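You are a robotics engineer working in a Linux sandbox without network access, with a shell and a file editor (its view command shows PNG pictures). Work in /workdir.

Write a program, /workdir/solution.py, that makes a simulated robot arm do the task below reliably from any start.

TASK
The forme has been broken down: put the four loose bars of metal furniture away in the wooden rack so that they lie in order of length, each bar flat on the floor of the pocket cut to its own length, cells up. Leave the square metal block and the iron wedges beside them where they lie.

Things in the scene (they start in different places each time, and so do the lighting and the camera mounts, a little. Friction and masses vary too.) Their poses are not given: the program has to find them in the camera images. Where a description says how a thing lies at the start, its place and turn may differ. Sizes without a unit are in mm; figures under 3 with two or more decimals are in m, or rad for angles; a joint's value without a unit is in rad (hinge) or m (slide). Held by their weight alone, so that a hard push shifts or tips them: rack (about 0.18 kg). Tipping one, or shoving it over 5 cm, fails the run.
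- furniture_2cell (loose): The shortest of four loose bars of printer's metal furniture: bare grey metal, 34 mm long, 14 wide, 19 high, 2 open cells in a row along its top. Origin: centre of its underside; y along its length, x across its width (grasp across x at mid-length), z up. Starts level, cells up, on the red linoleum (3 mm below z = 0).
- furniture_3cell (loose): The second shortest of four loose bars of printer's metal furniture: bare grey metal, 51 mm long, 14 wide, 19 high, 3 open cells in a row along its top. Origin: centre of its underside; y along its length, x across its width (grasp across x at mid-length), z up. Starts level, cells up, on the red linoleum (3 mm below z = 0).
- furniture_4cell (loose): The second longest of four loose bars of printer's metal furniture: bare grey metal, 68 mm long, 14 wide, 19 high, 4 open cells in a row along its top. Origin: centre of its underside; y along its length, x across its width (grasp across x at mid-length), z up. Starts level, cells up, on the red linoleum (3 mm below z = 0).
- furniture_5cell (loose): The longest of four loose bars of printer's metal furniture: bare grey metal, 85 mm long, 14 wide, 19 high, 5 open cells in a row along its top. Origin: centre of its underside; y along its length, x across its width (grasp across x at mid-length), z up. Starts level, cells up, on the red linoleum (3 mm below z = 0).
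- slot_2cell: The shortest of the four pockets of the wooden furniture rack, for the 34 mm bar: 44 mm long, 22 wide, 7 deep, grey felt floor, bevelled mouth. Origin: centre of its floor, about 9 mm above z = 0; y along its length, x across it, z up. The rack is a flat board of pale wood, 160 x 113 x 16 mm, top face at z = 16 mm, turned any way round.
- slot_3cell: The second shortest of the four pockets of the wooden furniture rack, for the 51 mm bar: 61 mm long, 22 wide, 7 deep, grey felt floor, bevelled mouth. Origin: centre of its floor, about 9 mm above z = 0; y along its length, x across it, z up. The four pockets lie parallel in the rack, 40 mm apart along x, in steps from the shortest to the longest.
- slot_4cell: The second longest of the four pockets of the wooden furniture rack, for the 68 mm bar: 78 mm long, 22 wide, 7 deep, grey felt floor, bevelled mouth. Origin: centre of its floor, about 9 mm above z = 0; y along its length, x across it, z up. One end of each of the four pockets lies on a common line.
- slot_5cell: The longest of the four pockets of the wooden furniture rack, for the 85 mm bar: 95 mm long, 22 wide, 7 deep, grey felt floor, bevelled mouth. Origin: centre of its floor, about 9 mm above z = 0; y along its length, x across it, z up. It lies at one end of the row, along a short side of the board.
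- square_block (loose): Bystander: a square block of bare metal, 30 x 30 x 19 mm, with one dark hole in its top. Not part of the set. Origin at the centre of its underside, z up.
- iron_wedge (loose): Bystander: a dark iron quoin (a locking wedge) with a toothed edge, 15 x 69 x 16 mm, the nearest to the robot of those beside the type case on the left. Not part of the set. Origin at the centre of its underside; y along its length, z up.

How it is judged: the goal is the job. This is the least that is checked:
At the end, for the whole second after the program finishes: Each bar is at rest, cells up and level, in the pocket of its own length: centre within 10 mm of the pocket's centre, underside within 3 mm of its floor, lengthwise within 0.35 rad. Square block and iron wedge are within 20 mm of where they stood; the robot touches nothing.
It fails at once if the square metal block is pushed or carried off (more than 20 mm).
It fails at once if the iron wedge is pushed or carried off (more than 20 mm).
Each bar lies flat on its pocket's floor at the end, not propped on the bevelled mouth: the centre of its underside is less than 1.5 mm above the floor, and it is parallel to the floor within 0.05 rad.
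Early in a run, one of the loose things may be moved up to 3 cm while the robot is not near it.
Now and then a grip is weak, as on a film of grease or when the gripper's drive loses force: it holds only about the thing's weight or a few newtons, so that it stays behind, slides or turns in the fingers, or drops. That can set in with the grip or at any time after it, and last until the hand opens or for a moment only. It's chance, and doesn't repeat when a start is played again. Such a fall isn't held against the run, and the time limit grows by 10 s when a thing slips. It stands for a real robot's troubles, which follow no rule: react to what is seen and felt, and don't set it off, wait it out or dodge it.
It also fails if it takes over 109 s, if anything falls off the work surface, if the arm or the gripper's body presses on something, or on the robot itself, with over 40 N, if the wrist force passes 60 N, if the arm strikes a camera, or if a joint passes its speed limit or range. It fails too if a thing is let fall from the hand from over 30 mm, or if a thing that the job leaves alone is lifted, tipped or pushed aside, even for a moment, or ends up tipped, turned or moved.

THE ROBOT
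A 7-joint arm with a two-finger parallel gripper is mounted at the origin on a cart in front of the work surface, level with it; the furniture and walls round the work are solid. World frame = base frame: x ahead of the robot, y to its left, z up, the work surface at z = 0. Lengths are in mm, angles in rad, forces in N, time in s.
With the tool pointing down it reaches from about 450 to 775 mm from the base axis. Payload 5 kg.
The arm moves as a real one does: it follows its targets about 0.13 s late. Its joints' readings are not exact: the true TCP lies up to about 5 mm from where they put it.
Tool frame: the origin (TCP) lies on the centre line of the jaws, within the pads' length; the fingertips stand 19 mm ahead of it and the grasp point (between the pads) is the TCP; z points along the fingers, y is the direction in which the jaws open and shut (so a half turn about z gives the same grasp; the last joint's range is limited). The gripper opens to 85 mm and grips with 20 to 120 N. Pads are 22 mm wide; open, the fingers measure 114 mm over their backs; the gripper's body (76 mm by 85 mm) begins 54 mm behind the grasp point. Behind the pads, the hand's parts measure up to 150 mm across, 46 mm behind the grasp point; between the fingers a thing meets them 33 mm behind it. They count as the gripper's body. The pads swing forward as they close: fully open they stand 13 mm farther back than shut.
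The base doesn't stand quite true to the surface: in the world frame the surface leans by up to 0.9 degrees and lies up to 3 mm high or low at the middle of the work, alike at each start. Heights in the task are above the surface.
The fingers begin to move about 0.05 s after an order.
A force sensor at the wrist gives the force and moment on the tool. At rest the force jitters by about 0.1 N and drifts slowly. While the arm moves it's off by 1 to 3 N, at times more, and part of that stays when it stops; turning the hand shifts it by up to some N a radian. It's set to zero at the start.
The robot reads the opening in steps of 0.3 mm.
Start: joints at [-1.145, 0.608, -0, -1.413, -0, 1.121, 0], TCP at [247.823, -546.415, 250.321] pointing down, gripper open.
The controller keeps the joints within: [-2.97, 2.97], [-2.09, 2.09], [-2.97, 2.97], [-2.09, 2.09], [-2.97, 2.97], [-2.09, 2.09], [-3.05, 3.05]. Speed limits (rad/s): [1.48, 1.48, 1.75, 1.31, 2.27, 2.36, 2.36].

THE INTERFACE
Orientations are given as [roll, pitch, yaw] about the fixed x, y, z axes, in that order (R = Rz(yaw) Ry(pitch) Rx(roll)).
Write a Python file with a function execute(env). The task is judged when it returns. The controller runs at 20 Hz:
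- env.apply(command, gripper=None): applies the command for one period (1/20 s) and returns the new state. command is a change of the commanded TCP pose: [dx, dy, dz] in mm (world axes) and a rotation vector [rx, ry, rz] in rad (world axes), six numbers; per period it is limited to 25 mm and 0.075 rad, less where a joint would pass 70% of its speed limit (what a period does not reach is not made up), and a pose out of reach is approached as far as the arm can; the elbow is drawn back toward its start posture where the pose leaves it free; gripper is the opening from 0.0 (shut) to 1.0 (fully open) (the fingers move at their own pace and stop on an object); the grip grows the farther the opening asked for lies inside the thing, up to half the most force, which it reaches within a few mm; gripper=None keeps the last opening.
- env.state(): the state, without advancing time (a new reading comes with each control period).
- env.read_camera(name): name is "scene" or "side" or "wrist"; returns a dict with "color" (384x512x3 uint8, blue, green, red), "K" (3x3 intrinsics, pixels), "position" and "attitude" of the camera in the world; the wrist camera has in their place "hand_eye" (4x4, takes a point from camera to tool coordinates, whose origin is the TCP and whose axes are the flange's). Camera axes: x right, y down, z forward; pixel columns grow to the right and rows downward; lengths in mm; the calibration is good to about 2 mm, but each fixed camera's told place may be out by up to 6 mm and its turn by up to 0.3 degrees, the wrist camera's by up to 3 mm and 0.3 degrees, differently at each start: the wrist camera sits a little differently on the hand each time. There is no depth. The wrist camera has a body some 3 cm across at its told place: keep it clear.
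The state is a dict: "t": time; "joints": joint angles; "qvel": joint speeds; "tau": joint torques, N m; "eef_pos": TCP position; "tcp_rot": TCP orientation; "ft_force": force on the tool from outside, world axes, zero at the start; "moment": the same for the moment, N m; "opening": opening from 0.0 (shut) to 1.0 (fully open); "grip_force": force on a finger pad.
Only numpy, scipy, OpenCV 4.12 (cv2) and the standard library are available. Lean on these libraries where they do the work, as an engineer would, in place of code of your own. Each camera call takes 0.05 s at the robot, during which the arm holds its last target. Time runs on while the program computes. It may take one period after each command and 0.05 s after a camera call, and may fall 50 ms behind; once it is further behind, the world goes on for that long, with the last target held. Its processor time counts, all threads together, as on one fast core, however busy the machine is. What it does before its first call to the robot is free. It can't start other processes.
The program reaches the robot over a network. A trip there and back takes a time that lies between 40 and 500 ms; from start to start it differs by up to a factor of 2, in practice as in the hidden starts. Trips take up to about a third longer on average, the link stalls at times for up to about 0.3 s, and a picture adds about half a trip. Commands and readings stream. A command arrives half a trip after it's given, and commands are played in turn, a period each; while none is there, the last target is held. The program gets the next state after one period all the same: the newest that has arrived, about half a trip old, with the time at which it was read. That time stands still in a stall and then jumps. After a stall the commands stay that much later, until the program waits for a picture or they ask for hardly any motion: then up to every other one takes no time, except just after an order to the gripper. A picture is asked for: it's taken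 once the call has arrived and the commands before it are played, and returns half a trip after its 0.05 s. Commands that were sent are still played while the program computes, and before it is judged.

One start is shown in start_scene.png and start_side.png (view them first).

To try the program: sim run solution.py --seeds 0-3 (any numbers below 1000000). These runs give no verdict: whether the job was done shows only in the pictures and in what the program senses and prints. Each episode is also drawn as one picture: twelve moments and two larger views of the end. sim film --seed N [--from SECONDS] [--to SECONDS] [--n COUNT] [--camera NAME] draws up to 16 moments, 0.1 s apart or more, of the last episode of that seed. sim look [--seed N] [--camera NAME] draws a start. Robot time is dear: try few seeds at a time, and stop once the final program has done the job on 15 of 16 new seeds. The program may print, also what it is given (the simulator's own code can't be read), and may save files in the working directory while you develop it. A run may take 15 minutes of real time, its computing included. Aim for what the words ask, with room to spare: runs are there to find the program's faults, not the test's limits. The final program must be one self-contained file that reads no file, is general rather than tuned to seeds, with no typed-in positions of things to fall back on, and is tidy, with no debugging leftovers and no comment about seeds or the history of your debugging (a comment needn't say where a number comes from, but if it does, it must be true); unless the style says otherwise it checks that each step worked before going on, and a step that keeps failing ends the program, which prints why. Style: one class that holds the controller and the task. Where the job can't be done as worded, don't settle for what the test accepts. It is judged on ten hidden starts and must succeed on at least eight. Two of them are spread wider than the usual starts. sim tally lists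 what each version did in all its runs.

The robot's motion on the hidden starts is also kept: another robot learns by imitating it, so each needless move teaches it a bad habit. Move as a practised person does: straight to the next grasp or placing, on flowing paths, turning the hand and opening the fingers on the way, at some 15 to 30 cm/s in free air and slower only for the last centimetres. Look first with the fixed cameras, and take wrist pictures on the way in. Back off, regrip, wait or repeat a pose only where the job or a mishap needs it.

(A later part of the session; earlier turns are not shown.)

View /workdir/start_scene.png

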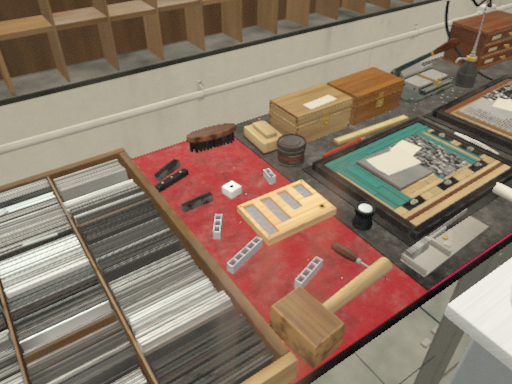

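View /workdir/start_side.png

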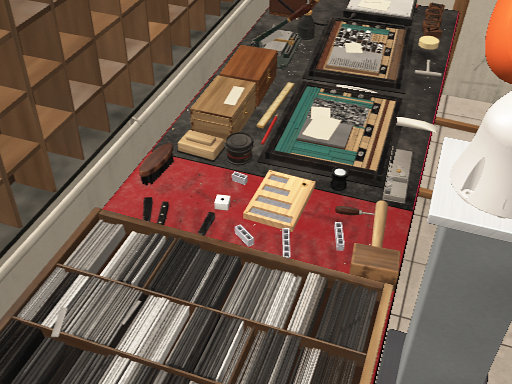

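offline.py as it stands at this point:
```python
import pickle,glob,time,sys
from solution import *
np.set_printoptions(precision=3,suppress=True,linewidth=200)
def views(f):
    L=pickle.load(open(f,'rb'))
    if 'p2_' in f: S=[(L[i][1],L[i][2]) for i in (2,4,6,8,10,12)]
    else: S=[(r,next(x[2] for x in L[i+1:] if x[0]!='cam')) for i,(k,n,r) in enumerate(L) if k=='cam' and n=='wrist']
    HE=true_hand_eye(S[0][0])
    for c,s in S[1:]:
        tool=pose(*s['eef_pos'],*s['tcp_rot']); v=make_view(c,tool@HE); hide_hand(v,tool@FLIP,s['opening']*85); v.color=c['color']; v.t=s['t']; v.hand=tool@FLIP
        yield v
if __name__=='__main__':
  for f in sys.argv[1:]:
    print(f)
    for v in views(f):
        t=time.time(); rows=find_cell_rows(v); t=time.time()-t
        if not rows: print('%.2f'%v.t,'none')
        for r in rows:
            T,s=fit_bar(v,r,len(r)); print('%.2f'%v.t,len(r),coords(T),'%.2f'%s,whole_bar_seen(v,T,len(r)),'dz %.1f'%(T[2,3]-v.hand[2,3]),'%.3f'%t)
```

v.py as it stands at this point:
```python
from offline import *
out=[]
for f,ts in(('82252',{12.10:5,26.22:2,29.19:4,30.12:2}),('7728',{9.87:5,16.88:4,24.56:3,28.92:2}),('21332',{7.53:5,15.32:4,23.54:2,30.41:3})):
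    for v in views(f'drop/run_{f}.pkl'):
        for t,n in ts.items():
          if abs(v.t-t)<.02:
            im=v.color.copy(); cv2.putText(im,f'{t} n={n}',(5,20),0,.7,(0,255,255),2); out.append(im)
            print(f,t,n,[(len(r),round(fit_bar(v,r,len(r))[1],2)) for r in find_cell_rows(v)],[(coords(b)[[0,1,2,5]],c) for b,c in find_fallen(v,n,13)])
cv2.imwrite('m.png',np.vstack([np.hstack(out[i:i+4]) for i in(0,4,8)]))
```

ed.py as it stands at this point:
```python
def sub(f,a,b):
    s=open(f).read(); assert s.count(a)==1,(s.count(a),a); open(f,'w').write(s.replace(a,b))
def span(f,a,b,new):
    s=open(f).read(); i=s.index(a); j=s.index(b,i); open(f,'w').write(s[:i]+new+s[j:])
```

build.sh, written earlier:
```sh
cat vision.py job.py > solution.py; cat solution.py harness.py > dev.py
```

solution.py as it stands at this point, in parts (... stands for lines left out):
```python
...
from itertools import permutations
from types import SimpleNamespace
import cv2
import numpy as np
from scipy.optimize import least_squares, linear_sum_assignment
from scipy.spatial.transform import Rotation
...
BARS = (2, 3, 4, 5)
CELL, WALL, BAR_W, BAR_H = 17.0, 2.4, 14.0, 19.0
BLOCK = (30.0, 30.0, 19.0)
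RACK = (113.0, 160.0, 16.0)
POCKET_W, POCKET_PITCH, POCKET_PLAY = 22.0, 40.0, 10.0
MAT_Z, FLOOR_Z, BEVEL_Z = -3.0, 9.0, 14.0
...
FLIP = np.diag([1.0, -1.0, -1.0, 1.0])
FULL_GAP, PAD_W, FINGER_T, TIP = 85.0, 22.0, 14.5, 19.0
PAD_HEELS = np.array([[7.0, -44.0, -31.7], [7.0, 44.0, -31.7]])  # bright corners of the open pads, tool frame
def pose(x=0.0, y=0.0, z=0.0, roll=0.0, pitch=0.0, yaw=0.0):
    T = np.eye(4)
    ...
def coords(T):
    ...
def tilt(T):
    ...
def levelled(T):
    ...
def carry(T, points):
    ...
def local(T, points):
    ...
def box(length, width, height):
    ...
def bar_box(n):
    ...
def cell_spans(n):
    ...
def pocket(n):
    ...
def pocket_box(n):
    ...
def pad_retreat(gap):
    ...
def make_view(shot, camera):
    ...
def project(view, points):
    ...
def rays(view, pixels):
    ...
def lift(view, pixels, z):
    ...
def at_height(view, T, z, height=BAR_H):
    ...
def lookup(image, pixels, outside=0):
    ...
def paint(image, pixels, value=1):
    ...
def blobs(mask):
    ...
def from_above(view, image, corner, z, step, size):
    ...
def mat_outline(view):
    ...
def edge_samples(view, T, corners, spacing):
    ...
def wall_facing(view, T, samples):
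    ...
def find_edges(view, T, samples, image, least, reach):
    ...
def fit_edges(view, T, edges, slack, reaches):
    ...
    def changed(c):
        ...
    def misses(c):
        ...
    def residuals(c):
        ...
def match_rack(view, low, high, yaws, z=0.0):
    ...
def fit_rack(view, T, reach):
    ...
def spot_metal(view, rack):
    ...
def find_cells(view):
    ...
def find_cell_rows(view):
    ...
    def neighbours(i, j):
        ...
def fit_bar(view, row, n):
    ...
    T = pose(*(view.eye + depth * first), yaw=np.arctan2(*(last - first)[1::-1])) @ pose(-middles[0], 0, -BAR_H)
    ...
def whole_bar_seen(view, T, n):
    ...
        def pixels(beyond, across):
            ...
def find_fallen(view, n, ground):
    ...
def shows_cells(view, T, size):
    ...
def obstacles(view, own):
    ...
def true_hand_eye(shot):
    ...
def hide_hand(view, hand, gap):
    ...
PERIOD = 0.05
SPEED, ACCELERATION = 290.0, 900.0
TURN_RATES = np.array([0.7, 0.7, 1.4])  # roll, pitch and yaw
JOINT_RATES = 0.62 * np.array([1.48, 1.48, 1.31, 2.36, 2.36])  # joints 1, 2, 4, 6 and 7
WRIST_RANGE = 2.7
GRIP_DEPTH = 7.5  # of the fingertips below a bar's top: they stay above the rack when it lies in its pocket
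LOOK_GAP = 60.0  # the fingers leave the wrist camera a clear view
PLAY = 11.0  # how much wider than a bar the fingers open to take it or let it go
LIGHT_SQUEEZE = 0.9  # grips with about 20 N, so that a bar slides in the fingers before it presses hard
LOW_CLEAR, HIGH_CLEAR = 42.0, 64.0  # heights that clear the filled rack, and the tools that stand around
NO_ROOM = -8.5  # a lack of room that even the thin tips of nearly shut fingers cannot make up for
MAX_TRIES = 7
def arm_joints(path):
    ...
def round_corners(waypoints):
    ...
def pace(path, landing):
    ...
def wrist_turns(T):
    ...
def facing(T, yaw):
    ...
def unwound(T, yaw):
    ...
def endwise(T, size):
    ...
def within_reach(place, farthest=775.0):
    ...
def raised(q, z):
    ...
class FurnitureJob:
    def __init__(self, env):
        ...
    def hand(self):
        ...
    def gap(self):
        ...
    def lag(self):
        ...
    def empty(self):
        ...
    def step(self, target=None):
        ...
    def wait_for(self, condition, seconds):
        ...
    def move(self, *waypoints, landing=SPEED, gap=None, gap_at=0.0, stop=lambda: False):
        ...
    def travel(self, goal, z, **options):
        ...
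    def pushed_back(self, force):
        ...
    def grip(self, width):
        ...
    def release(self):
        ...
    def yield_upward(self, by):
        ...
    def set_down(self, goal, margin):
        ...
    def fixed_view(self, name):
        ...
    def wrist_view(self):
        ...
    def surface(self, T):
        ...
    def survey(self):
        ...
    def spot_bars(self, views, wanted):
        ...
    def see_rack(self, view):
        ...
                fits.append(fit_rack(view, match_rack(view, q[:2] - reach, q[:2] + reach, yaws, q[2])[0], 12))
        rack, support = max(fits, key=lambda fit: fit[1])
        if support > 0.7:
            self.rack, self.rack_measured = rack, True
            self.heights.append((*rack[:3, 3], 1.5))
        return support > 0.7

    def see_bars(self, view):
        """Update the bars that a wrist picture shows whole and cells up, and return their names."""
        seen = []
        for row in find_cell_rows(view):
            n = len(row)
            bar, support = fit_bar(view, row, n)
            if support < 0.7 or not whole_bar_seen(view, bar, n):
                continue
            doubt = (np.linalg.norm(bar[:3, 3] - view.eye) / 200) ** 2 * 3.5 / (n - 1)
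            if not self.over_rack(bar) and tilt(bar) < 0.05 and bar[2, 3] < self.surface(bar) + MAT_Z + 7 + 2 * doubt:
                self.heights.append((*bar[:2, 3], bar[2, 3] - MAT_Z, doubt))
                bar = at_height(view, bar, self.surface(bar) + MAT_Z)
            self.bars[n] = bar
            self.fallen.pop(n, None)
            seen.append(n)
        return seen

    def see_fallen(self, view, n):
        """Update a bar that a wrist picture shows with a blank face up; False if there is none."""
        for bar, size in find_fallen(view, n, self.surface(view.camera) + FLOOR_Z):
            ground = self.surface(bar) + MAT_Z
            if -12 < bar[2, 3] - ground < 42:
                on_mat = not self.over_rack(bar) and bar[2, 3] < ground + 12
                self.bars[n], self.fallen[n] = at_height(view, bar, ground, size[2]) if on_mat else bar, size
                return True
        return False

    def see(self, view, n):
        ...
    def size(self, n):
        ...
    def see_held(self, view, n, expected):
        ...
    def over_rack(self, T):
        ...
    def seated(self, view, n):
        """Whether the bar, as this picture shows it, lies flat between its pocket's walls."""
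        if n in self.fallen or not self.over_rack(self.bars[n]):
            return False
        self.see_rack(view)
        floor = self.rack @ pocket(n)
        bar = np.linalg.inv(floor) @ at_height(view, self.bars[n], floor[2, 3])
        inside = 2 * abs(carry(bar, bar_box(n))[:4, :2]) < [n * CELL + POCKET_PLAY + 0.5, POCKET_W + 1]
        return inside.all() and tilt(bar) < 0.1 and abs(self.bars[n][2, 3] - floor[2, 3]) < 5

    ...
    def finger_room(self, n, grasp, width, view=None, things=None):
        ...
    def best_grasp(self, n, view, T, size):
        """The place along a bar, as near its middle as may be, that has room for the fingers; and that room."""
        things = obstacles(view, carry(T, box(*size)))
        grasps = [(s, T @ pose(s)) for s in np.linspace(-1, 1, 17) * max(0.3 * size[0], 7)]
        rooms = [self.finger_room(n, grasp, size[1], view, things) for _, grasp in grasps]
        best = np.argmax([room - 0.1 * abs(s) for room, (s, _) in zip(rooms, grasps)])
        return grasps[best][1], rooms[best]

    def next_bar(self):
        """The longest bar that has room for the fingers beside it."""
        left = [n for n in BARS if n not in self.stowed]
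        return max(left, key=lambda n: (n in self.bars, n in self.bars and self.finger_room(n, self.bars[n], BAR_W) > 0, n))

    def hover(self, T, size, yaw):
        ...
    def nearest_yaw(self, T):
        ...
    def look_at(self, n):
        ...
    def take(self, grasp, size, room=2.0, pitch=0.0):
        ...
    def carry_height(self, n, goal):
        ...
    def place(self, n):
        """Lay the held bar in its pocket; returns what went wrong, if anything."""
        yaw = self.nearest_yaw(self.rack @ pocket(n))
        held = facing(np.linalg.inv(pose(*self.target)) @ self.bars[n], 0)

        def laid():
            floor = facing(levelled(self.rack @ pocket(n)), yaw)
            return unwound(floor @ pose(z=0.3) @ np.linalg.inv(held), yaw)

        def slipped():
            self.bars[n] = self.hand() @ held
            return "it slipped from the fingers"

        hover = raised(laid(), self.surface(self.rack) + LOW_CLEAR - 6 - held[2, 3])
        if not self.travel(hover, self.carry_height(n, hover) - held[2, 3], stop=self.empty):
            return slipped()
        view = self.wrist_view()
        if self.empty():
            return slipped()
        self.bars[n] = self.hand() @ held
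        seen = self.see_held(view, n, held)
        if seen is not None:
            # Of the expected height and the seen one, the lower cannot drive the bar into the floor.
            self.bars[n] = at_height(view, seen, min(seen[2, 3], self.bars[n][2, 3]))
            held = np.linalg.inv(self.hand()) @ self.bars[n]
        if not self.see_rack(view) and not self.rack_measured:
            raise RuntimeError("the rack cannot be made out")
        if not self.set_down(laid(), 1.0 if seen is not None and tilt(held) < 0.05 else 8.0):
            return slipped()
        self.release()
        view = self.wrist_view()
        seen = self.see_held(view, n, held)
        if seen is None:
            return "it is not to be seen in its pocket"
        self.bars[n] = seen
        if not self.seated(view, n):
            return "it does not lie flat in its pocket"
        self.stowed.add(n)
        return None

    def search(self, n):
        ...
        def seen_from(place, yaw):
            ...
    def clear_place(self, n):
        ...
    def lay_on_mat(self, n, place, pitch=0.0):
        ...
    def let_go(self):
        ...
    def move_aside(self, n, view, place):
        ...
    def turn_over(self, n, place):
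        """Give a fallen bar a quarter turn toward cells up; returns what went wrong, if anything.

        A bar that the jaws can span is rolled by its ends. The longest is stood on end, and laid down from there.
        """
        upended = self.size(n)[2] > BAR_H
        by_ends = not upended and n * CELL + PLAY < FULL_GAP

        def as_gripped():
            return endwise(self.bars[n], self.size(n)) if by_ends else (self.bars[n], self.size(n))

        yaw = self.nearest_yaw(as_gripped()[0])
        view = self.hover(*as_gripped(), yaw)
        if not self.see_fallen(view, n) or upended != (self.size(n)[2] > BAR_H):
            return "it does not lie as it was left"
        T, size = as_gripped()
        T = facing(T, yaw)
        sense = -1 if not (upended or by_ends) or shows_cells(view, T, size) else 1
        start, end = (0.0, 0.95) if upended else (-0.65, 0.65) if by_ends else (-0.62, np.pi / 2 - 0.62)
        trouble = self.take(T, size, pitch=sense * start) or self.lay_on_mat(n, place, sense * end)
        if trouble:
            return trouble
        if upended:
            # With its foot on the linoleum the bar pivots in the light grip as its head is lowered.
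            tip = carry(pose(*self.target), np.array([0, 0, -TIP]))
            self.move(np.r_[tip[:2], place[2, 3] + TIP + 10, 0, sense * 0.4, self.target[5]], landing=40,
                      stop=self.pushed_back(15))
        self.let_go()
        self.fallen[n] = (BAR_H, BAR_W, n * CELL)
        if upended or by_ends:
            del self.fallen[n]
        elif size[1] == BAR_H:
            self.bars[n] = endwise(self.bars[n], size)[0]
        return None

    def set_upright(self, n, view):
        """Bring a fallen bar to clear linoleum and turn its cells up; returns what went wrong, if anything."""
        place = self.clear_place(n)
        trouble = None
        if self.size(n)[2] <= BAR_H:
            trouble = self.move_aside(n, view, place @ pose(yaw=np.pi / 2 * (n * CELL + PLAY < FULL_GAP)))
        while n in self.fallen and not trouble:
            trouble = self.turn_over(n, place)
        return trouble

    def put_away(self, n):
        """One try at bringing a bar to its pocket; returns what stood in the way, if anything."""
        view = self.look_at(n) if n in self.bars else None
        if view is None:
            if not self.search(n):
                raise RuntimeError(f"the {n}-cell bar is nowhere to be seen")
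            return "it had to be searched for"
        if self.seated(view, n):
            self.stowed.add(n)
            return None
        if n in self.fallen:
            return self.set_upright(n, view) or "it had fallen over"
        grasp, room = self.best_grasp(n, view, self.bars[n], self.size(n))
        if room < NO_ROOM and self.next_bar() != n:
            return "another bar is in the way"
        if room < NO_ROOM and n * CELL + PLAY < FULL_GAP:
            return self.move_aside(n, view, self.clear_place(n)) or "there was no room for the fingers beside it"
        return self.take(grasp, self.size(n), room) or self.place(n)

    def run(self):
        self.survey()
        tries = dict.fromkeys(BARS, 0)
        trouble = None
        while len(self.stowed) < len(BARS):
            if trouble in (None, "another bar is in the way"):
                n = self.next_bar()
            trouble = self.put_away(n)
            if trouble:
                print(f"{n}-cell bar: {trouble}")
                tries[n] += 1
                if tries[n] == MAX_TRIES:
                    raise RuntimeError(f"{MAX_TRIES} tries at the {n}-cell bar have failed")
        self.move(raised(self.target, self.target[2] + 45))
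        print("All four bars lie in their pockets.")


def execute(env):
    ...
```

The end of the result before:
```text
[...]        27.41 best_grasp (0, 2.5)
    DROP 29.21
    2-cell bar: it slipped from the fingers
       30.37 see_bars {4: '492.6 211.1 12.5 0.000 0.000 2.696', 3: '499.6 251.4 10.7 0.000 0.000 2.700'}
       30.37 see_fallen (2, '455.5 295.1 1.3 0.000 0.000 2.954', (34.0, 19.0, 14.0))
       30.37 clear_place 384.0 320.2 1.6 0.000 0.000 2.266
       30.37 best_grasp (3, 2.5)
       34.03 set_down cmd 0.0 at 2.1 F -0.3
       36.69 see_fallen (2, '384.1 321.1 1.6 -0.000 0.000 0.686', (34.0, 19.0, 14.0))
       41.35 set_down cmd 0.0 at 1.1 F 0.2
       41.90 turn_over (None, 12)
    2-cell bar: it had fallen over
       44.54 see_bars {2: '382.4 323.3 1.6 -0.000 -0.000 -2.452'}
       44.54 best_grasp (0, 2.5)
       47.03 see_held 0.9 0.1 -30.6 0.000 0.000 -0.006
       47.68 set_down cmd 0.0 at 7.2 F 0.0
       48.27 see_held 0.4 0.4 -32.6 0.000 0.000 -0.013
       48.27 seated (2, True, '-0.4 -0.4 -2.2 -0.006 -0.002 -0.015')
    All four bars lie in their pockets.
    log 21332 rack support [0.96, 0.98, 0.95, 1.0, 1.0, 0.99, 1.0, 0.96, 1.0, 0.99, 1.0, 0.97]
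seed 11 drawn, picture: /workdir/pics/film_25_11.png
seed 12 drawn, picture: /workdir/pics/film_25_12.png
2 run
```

```bash
cd /workdir; cp data/run_7728.pkl drop/b_7728.pkl; cp data/run_21332.pkl drop/b_21332.pkl; cat > v.py <<'E'
from offline import *
out=[]
for f,ts in(('7728',{28.86:3,42.55:3,57.13:3,80.94:2,73.65:0}),('21332',{36.69:2})):
    for v in views(f'drop/b_{f}.pkl'):
        for t,n in ts.items():
          if abs(v.t-t)<.02:
            if not n:
                print([(r,fit_bar(v,r,len(r))[1]) for r in find_cell_rows(v)]); out.append(cv2.resize(v.color,(640,480))); continue
            T,s=find_fallen(v,n,13)[0]; T,s=endwise(at_height(v,T,1.3,s[2]),s); T=facing(T,coords(v.hand)[5])
            al,ac=np.meshgrid(np.linspace(.1,.9,30),[.15,.3,.5,.7,.85]); P=project(v,carry(T,np.stack([al*0+.5,al-.5,ac],-1)*s))
            print(t,s,shows_cells(v,T,s)); print(lookup(v.light,P).astype(int))
            u,w=P.mean((0,1)).astype(int); out.append(cv2.resize(v.color[w-30:w+60,u-60:u+60],(640,480),interpolation=cv2.INTER_CUBIC))
cv2.imwrite('m.png',np.vstack([np.hstack(out[i:i+3]) for i in(0,3)]))
E
python3 v.py
```

View /workdir/m.png

```text
28.86 (19.0, 51.0, 14.0) False
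[[103 102 103 100 101 103 105 107 109 110 109 104  99  97  95  93  89  87  89  92  95  98 101 101 105 109 113 113 111 105]
 [102 102 101 100 102 103 105 107 109 110 109 105 101  99  97  94  90  87  89  92  95  98 100 100 104 108 111 111 108 105]
 [101 100 100 101 102 103 106 107 109 109 108 107 104 101 100  95  90  87  88  92  96  98  99  99 103 108 110 108 106 103]
 [105 106 105 107 108 110 110 112 112 112 112 112 111 107 107 101  96  91  92  97 102 104 104 105 108 112 113 111 110 109]
 [128 130 130 131 133 135 135 134 134 133 134 136 135 131 129 125 121 116 117 122 125 126 127 129 131 133 135 135 134 134]]
42.55 (14.0, 51.0, 19.0) False
[[141 142 142 143 144 145 145 144 144 144 143 143 142 144 143 142 140 140 141 142 143 143 142 143 143 144 145 146 147 147]
 [153 152 153 152 153 155 154 154 154 156 155 155 155 156 156 155 155 154 156 156 155 155 156 156 155 156 156 157 156 157]
 [156 156 157 156 155 156 156 156 156 156 156 156 157 158 156 157 156 156 156 156 156 156 157 156 156 156 156 156 156 156]
 [159 159 158 158 158 157 158 158 157 157 156 157 158 158 157 157 157 157 156 156 156 156 156 156 156 156 156 156 156 156]
 [175 175 175 174 173 172 171 171 171 170 169 170 170 170 169 169 168 168 167 165 166 166 166 166 167 168 168 168 170 172]]
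57.13 (19.0, 51.0, 14.0) False
[[ 95  95  95  94  95  95  97  97  97  98  98  98  97  98  98  98  98  98  98  99 100 100 101 101  99  98  96  95  95  94]
 [106 105 104 104 105 104 105 105 105 105 105 105 104 105 105 106 106 105 106 105 106 105 106 106 105 105 105 104 105 105]
 [110 108 108 109 109 108 108 108 108 108 108 108 108 108 108 108 108 107 108 108 108 108 108 109 108 108 107 108 108 109]
 [113 111 111 112 113 112 111 112 111 111 111 112 112 110 111 111 112 111 111 111 111 112 112 112 113 112 110 112 111 112]
 [131 131 129 129 131 130 130 130 131 131 130 130 129 129 130 130 131 129 130 130 130 131 131 130 131 130 130 131 130 131]]
[(array([[222.101, 217.43 ],
       [218.968, 236.815],
       [214.115, 261.423],
       [209.327, 285.365]]), np.float64(0.75)), (array([[ 84.665, 212.018],
       [ 81.945, 237.494],
       [ 79.299, 263.311]]), np.float64(0.9166666666666666))]
80.94 (19.0, 34.0, 14.0) True
[[197 196 195 195 195 194 194 196 196 194 194 194 193 178 168 174 187 194 195 193 193 194 193 192 190 189 190 190 189 184]
 [221 224 223 223 222 223 223 223 223 222 223 223 218 193 170 184 211 221 222 223 223 222 222 222 222 221 221 221 220 210]
 [227 232 232 232 232 232 232 232 231 232 232 231 224 181 142 163 211 230 231 232 232 231 232 231 231 231 230 231 229 201]
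 [214 221 221 220 220 220 221 221 222 222 222 221 212 169 137 156 200 219 221 221 221 221 221 221 221 220 220 221 215 181]
 [208 212 212 211 210 211 212 213 215 214 214 213 206 182 166 176 201 212 212 213 213 213 213 212 212 212 212 213 208 185]]
36.69 (19.0, 34.0, 14.0) True
[[197 197 197 195 195 194 194 193 194 193 193 192 192 186 180 183 193 198 200 199 200 199 200 200 200 199 200 199 199 198]
 [227 229 228 228 227 227 227 227 227 227 226 227 225 215 196 199 218 229 230 230 230 230 230 231 230 231 231 231 230 227]
 [235 240 240 240 239 239 239 239 239 239 239 239 236 213 174 175 218 237 239 239 239 239 239 239 239 239 239 239 237 223]
 [229 236 236 236 236 235 235 235 236 236 235 235 230 200 155 163 213 234 236 236 236 236 235 235 235 236 236 236 233 201]
 [226 233 233 233 232 230 229 230 230 230 230 229 225 203 176 184 217 229 230 230 230 228 228 228 228 228 229 228 222 194]]
```

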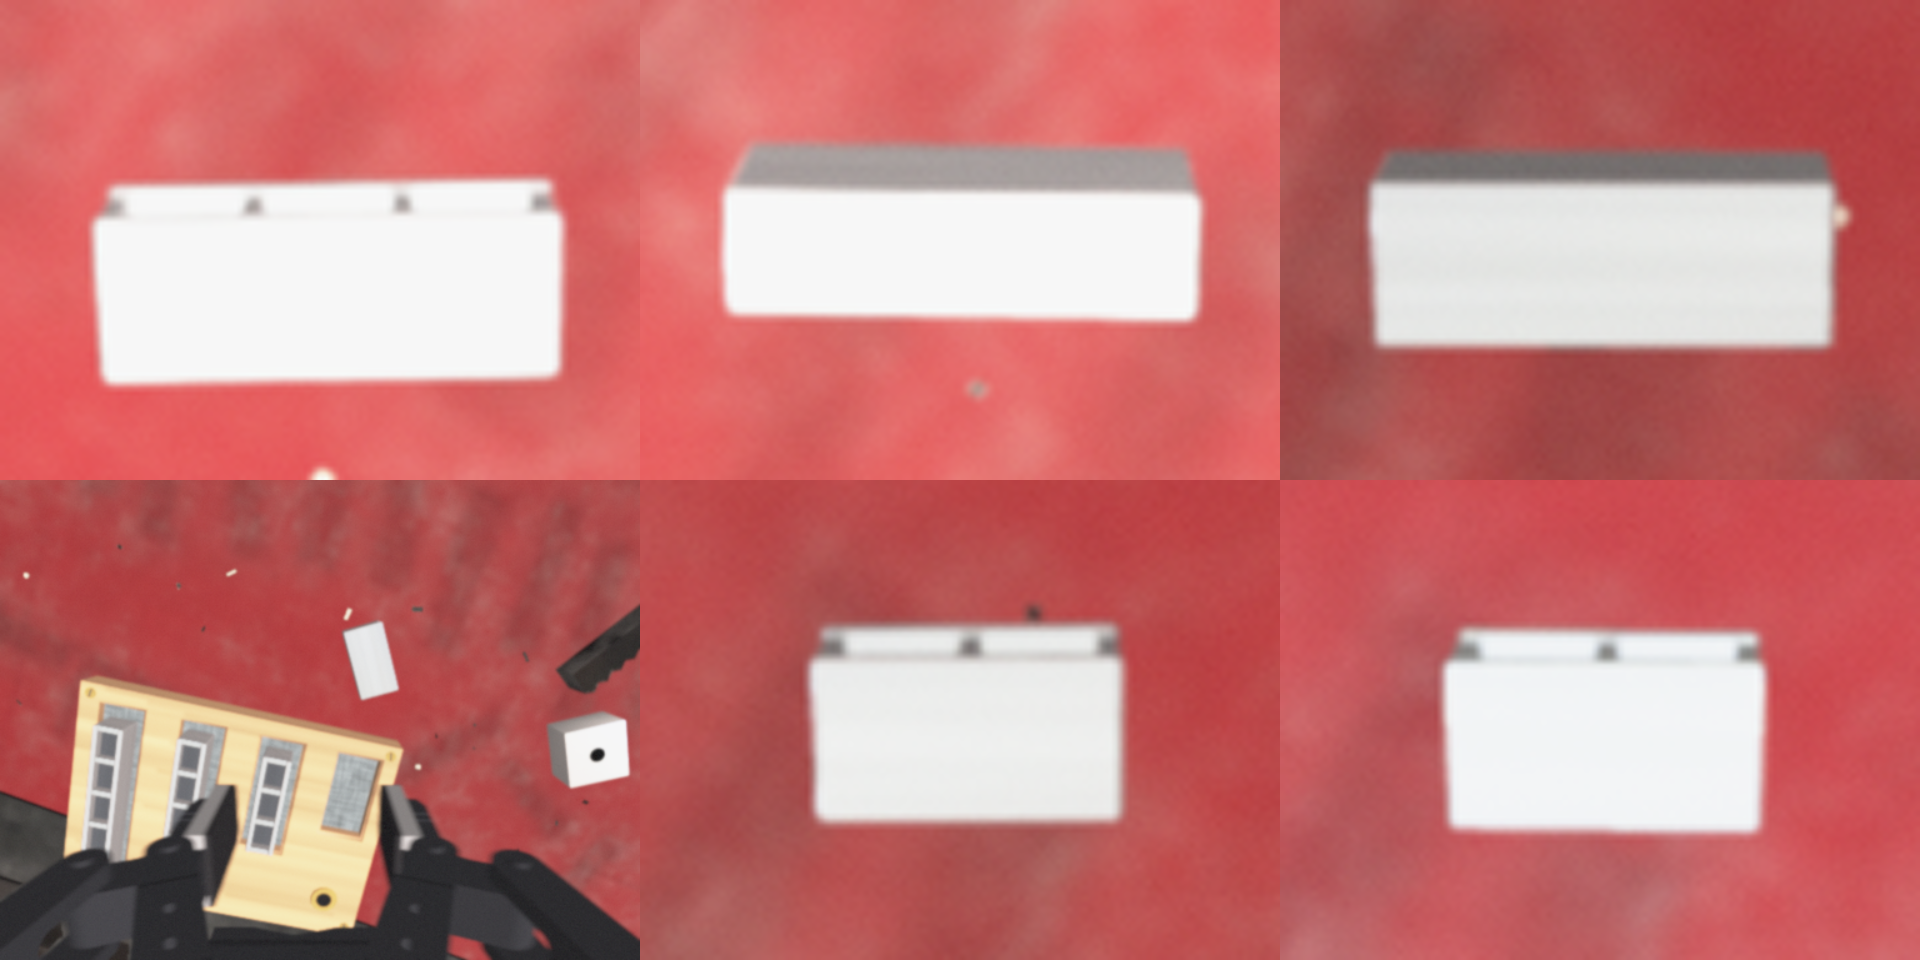

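```bash
cd /workdir; python3 - <<'E'
from ed import *
f='job.py'
span(f,"                on_mat = not self.over_rack","    def size(",'''                if not self.over_rack(bar) and bar[2, 3] < ground + 12:
                    bar = at_height(view, bar, ground, size[2])
                    outline = edge_samples(view, bar, box(*size), 1.5), view.red, 0.04
                    bar, _ = fit_edges(view, bar, [outline], [5, 5, 0.01, 0.001, 0.001, 0.1], (8, 4, 2))
                self.bars[n], self.fallen[n] = bar, size
                return True
        return False

    def see(self, view, n):
        return n in self.see_bars(view, n) or self.see_fallen(view, n)

''')
sub(f,"def see_bars(self, view):","def see_bars(self, view, sought):")
sub(f,'"""Update the bars that a wrist','"""Update the loose bars that a wrist')
sub(f,'''            if support < 0.7 or not whole_bar_seen(view, bar, n):
                continue
''','''            if n in self.stowed or support < (0.7 if n == sought else 0.88) or not whole_bar_seen(view, bar, n):
                continue
            if any((abs(local(self.bars[m], bar[:3, 3])) < [20, 8, 10]).all() for m in self.stowed):
                continue
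''')
span(f,"    def next_bar","    def hover",'''    def next_bar(self, begun=None):
        """Of the bars that have room for the fingers beside them, the one already begun or else the longest."""
        def ready(n):
            return n in self.bars and (n in self.fallen or self.finger_room(n, self.bars[n], BAR_W) > -3)

        return max(set(BARS) - self.stowed, key=lambda n: (ready(n), n == begun, n))

''')
sub(f,'''        if self.seated(view, n):
            self.stowed.add(n)
            return None
''','')
sub(f,"self.next_bar() != n","self.next_bar(n) != n")
sub(f,'''        trouble = None
        while len(self.stowed) < len(BARS):
            if trouble in (None, "another bar is in the way"):
                n = self.next_bar()
''','''        n = None
        while len(self.stowed) < len(BARS):
            n = self.next_bar(n)
''')
sub(f,'''        if n in self.fallen or not self.over_rack(self.bars[n]):
            return False
''','')
sub(f,"        if not self.seated(view, n):\n","        if self.target[2] > laid()[2] + 4 or not self.seated(view, n):\n")
sub(f,'''        self.fallen[n] = (BAR_H, BAR_W, n * CELL)
        if upended or by_ends:
            del self.fallen[n]
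        elif size[1] == BAR_H:
            self.bars[n] = endwise(self.bars[n], size)[0]
''','''        if upended or by_ends:
            del self.fallen[n]
        else:
            self.fallen[n] = BAR_H, BAR_W, n * CELL
            self.bars[n] = self.bars[n] @ pose(yaw=np.pi / 2 * (size[1] == BAR_H))
''')
E
cat > tip.py <<'E'
_place = FurnitureJob.place
def _p(self, n):
    if n in _TIP:
        s = _TIP.pop(n); q = raised(self.target, self.target[2] + 12); self.move(q)
        self.move(q + [0, 0, 0, s * .8, 0, 0]); self.release(); self.wait_for(lambda: False, .3); self.move(raised(q, q[2] + 40)); return 'TIPPED'
    return _place(self, n)
FurnitureJob.place = _p
E
sh build.sh; (cat dev.py; echo "_TIP={5:1,4:-1}"; cat tip.py) > exp.py; sim run exp.py --seeds 12-13 | grep -v "see_rack\|best_gr"
```

```text
seed 12: stopped at 17.36 s: the arm or the gripper's body pressed on something with over 40 N (arm wrist1 on sorts_case_c1) (17.36 s, 0.05 s of it while the program computed)
  peaks (forces smoothed over 0.04 s; joint_speed as a share of its limit): {'wrist_N': 8.79, 'joint_speed': 0.67}
  printed:
       4.64 see_bars {5: '433.9 368.3 2.1 -0.000 0.000 -2.940'}
    5-cell bar: TIPPED
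       9.23 see_bars {5: '429.0 386.1 2.7 -0.000 -0.000 -2.863'}
       11.82 see_held 0.2 0.1 -32.3 0.000 0.001 -0.003
       12.52 set_down cmd 0.0 at 2.3 F -1.1
       12.86 see_held -0.2 0.5 -32.0 0.000 0.001 0.001
       12.86 seated (5, True, '0.2 -0.3 -0.0 -0.007 -0.000 0.004')
       14.98 see_bars {4: '525.4 395.8 1.3 0.000 0.000 1.279'}
    log 21332 rack support [0.96, 0.62, 0.97, 1.0]
seed 13: stopped at 31.67 s: the arm or the gripper's body pressed on something with over 40 N (arm wrist2 on sorts_case_c15) (31.67 s, 0.15 s of it while the program computed)
  peaks (forces smoothed over 0.04 s; joint_speed as a share of its limit): {'wrist_N': 11.34, 'joint_speed': 0.56}
  printed:
       4.51 see_bars {4: '332.4 347.0 2.1 -0.000 0.000 2.096', 3: '444.4 349.2 1.7 -0.000 -0.000 -3.101'}
    4-cell bar: TIPPED
       9.61 see_bars {4: '317.8 339.0 1.9 0.000 0.000 2.097', 3: '445.0 348.8 1.6 -0.000 -0.000 -3.101'}
       12.64 see_held -0.0 0.1 -31.1 0.000 0.000 -0.002
       13.34 set_down cmd 0.0 at 2.8 F -1.2
       13.71 see_held 0.2 0.2 -31.7 -0.000 0.001 0.000
       13.71 seated (4, True, '-0.8 0.2 -0.3 -0.024 0.006 0.004')
       15.07 see_bars {3: '445.6 349.4 1.5 0.000 -0.000 -3.097'}
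       17.29 see_held -0.0 0.1 -31.6 0.000 0.000 -0.002
       17.94 set_down cmd 0.0 at 2.7 F -0.9
       18.51 see_held 0.8 0.3 -30.7 0.000 0.000 0.002
       18.51 seated (3, True, '-0.9 0.5 0.6 -0.021 0.005 0.005')
       20.29 see_bars {2: '583.7 354.5 0.9 -0.000 0.000 1.947'}
       23.51 see_held -0.8 0.2 -33.1 0.000 0.000 -0.002
       24.11 set_down cmd 0.0 at 10.0 F 0.1
       24.78 see_held -0.0 0.2 -35.3 -0.000 0.000 0.011
       24.78 seated (2, True, '-0.8 -0.0 -1.6 -0.011 0.000 0.011')
       27.37 see_bars {5: '646.4 229.9 0.7 0.000 0.000 0.315'}
    5-cell bar: it had to be searched for
       29.33 see_bars {5: '647.3 230.3 0.7 -0.000 0.000 -2.816'}
    log 99151 rack support [0.95, 0.62, 1.0, 1.0, 0.96, 0.99, 1.0, 0.99]
seed 12 drawn, picture: /workdir/pics/film_27_12.png
seed 13 drawn, picture: /workdir/pics/film_27_13.png
2 run
```

```bash
cd /workdir; cat > v.py <<'E'
from offline import *
for f in('21332','99151'):
    L=pickle.load(open(f'data/run_{f}.pkl','rb')); s=[r for k,x,r in L if k!='cam'][-1]; H=pose(*s['eef_pos'],*s['tcp_rot'])@FLIP
    print(coords(H),'wrist',carry(H,np.array([0,0,280.])),s['joints'])
out=[]
for k,n,c in [l for l in L if l[0]=='cam'][1:3]:
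    v=make_view(c,pose(*c['position'],*c['attitude'])); im=c['color'].copy(); im[v.metal]=im[v.metal]//2+np.uint8([0,120,0])
    for p in spot_metal(v,pose(480,220,0,yaw=.05)): print(n,p[0][1][:2,3],np.round([q[0] for q in p],1))
    out.append(cv2.resize(im,None,fx=1.9,fy=1.9))
cv2.imwrite('m.png',np.hstack(out))
E
python3 v.py
```

View /workdir/m.png

View /workdir/pics/film_27_13.png

```text
[525.393 396.366  44.312  -0.585  -0.001  -1.863] wrist [673.477 352.011 277.773] [ 0.451  1.319  0.086 -0.74   0.317  1.519  2.266]
[647.007 230.411  43.547   0.534   0.001   0.326] wrist [692.911  95.598 284.624] [-0.054  1.187  0.385 -1.079  0.192  1.029 -0.317]
scene [334.237 340.291] [10.2  5.3  1.   4.7  8.8]
scene [446.006 342.34 ] [5.1 1.  4.8 9.4 4.7]
scene [585.362 348.184] [ 0.8  3.9  7.9 11.8  3.7]
scene [639.155 261.129] [28.8 22.9 17.2 11.9 26.9]
side [330.17  336.482] [9.  4.3 0.8 4.9 7.7]
side [442.74  338.974] [ 6.   0.6  6.1 11.7  5.4]
side [580.537 346.868] [ 0.5  4.6  8.8 12.9  5.4]
side [621.981 269.604] [25.7 20.1 14.9 10.5 23.8]
```

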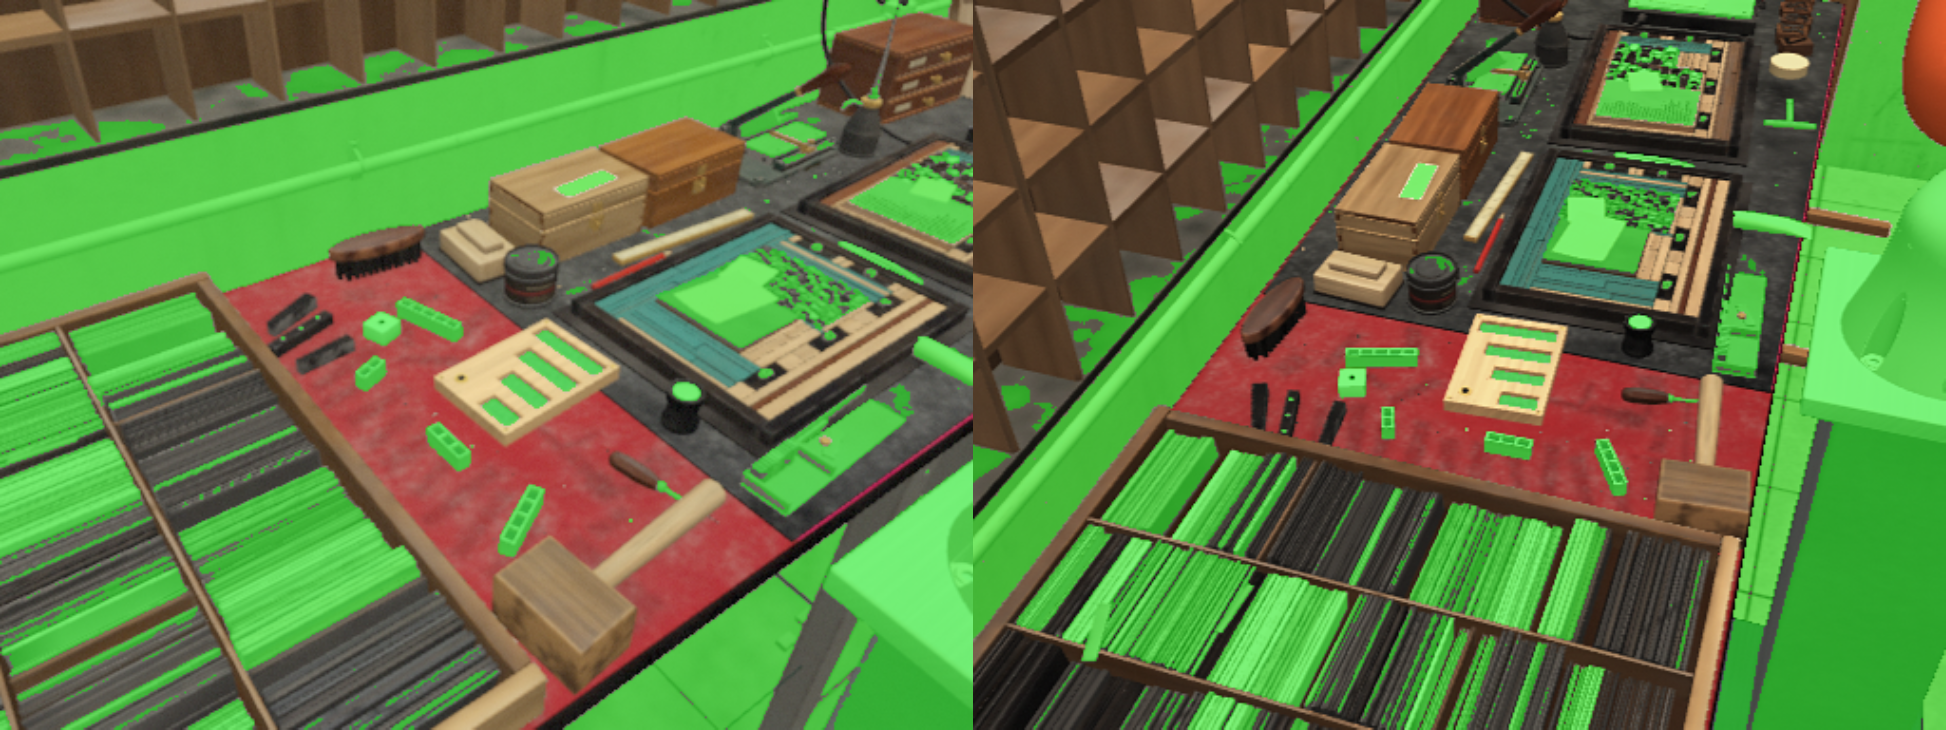

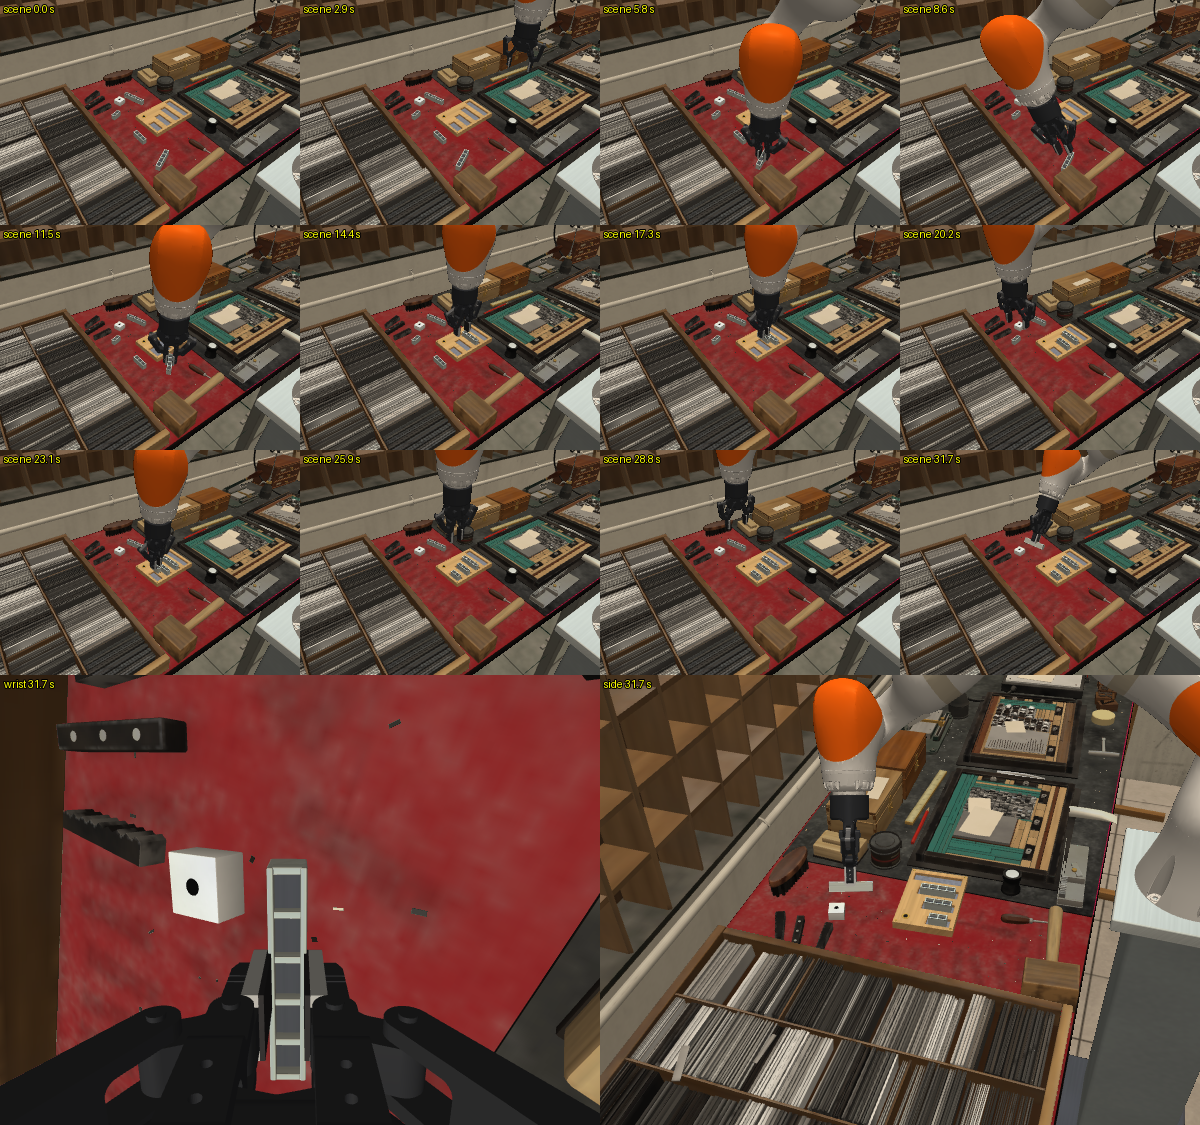

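```bash
cd /workdir; cat > v.py <<'E'
from offline import *
L=pickle.load(open('data/run_99151.pkl','rb')); A=[];b=[]
for (k,n,c),px in zip([l for l in L if l[0]=='cam'][1:3],([[0,178],[780,2]],[[0,492],[482,0]])):
    v=make_view(c,pose(*c['position'],*c['attitude'])); d=rays(v,np.array(px)/1.9); N=np.cross(*d); N/=np.linalg.norm(N); print(N)
    A.append(N[[0,2]]); b.append(N@v.eye-N[1]*200)
print('shelf edge x,z',np.linalg.solve(A,b))
for f in glob.glob('data/run*'):
    S=[r for k,x,r in pickle.load(open(f,'rb')) if k=='apply']; P=np.array([s['eef_pos'] for s in S]); i=P[:,0].argmax()
    if P[i,0]>660: print(f,P[i])
S=[r for k,x,r in pickle.load(open('data/run_33316.pkl','rb')) if k=='apply' and 15.3<r['t']<18]
for s in S[::3]: print(s['t'],s['eef_pos'],s['tau'])
for f in('21332','99151'):
  for s in [r for k,x,r in pickle.load(open(f'data/run_{f}.pkl','rb')) if k=='apply'][-4:]: print(s['t'],carry(pose(*s['eef_pos'],*s['tcp_rot']),np.array([0,0,-280.])),s['tau'])
c=[l for l in L if l[0]=='cam'][2][2]; xs=[]
for s in range(30):
    v=make_view({'color':cv2.imread(f'looks/s{s}.png'),'K':c['K']},pose(*c['position'],*c['attitude'])); o=lift(v,mat_outline(v),-3)
    xs.append(max([p[0][1][0,3] for p in spot_metal(v,pose(0,0,0)) if min(q[0] for q in p[:4])<2.5])-o[:,0].max()+810)
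print(np.sort(xs).round())
E
python3 v.py
```

```text
[-0.395 -0.    -0.919]
[-0.752  0.042 -0.658]
shelf edge x,z [722.273 243.509]
data/run_33316.pkl [690.214 204.659  69.466]
data/run_67194.pkl [671.917 259.396  42.887]
data/run_12351.pkl [667.03  208.466  86.555]
data/run_75396.pkl [664.447 223.598  30.308]
15.35 [649.75  213.641  82.975] [ -0.967 -70.9    -5.901  22.178  -0.873   0.03    0.112]
15.5 [672.735 208.021  82.945] [  1.72  -79.017  -4.226  17.847  -1.726  -0.247  -1.087]
15.65 [685.534 204.909  82.881] [  1.616 -79.52   -5.441  18.963  -1.415  -0.234  -0.843]
15.9583 [689.841 203.84   82.95 ] [  0.081 -75.174  -5.851  22.357  -0.767  -0.069   0.027]
16.1083 [689.913 203.997  80.692] [  1.606 -78.072  -7.618  22.926   0.082   0.111  -0.193]
16.25 [690.115 204.325  75.63 ] [ -0.546 -64.544  -4.378  21.057  -0.713  -0.453   0.281]
16.4083 [690.058 205.074  55.901] [ -0.324 -81.424  -5.925  22.836  -0.956   0.164  -0.181]
16.5583 [689.943 205.22   41.504] [  0.233 -78.245  -5.604  22.259  -0.664   0.043  -0.04 ]
16.7083 [689.926 205.234  31.993] [  0.486 -82.415  -5.593  22.41   -0.698   0.164  -0.002]
16.8583 [689.935 205.244  29.117] [  0.326 -77.999  -5.004  21.961  -0.594   0.021   0.001]
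17.0083 [689.986 205.261  29.034] [  0.276 -76.523  -4.58   21.664  -0.598  -0.105  -0.006]
17.1583 [690.096 205.291  29.264] [  0.305 -75.081  -4.282  21.104  -0.561   0.013  -0.004]
17.3083 [689.864 205.237  30.466] [  0.514 -86.078  -4.734  23.102  -0.707   0.297   0.02 ]
17.4583 [689.807 205.236  43.321] [  2.106 -81.267  -4.671  21.597  -0.259  -0.03    0.483]
17.6083 [685.688 207.099  61.052] [ 10.917 -79.352  -5.334  15.102   1.304  -0.365   2.165]
17.7583 [668.484 214.724  71.583] [  3.712 -71.749  -4.721  20.33   -0.014  -0.229   0.67 ]
17.9083 [645.958 224.581  75.   ] [  1.119 -70.516  -5.062  21.8    -0.465  -0.057   0.169]
17.125 [648.614 359.396 292.938] [  1.683 -75.424   0.996  23.582   0.321   1.188   0.155]
17.1833 [657.953 356.609 287.663] [  1.816 -75.817   1.364  23.936   0.415   1.283   0.184]
17.2333 [665.793 354.288 282.852] [  1.902 -76.108   1.64   24.266   0.495   1.36    0.14 ]
17.2833 [673.477 352.011 277.773] [  2.524 -76.727   1.278  24.42    0.887   1.415   0.179]
31.4833 [684.845 119.451 297.732] [  1.641 -72.886   7.498  20.568   0.452   0.443   0.045]
31.5333 [687.582 111.363 293.671] [  1.761 -72.409   7.867  20.202   0.515   0.492   0.054]
31.5833 [690.277 103.402 289.308] [  1.858 -72.746   8.283  20.044   0.608   0.545   0.066]
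31.6333 [692.911  95.598 284.624] [  1.957 -73.011   8.679  19.852   0.692   0.597   0.062]
[555. 559. 563. 577. 582. 583. 583. 585. 604. 605. 607. 617. 621. 624. 626. 628. 630. 631. 632. 632. 632. 638. 639. 640. 641. 646. 649. 649. 652. 665.]
```

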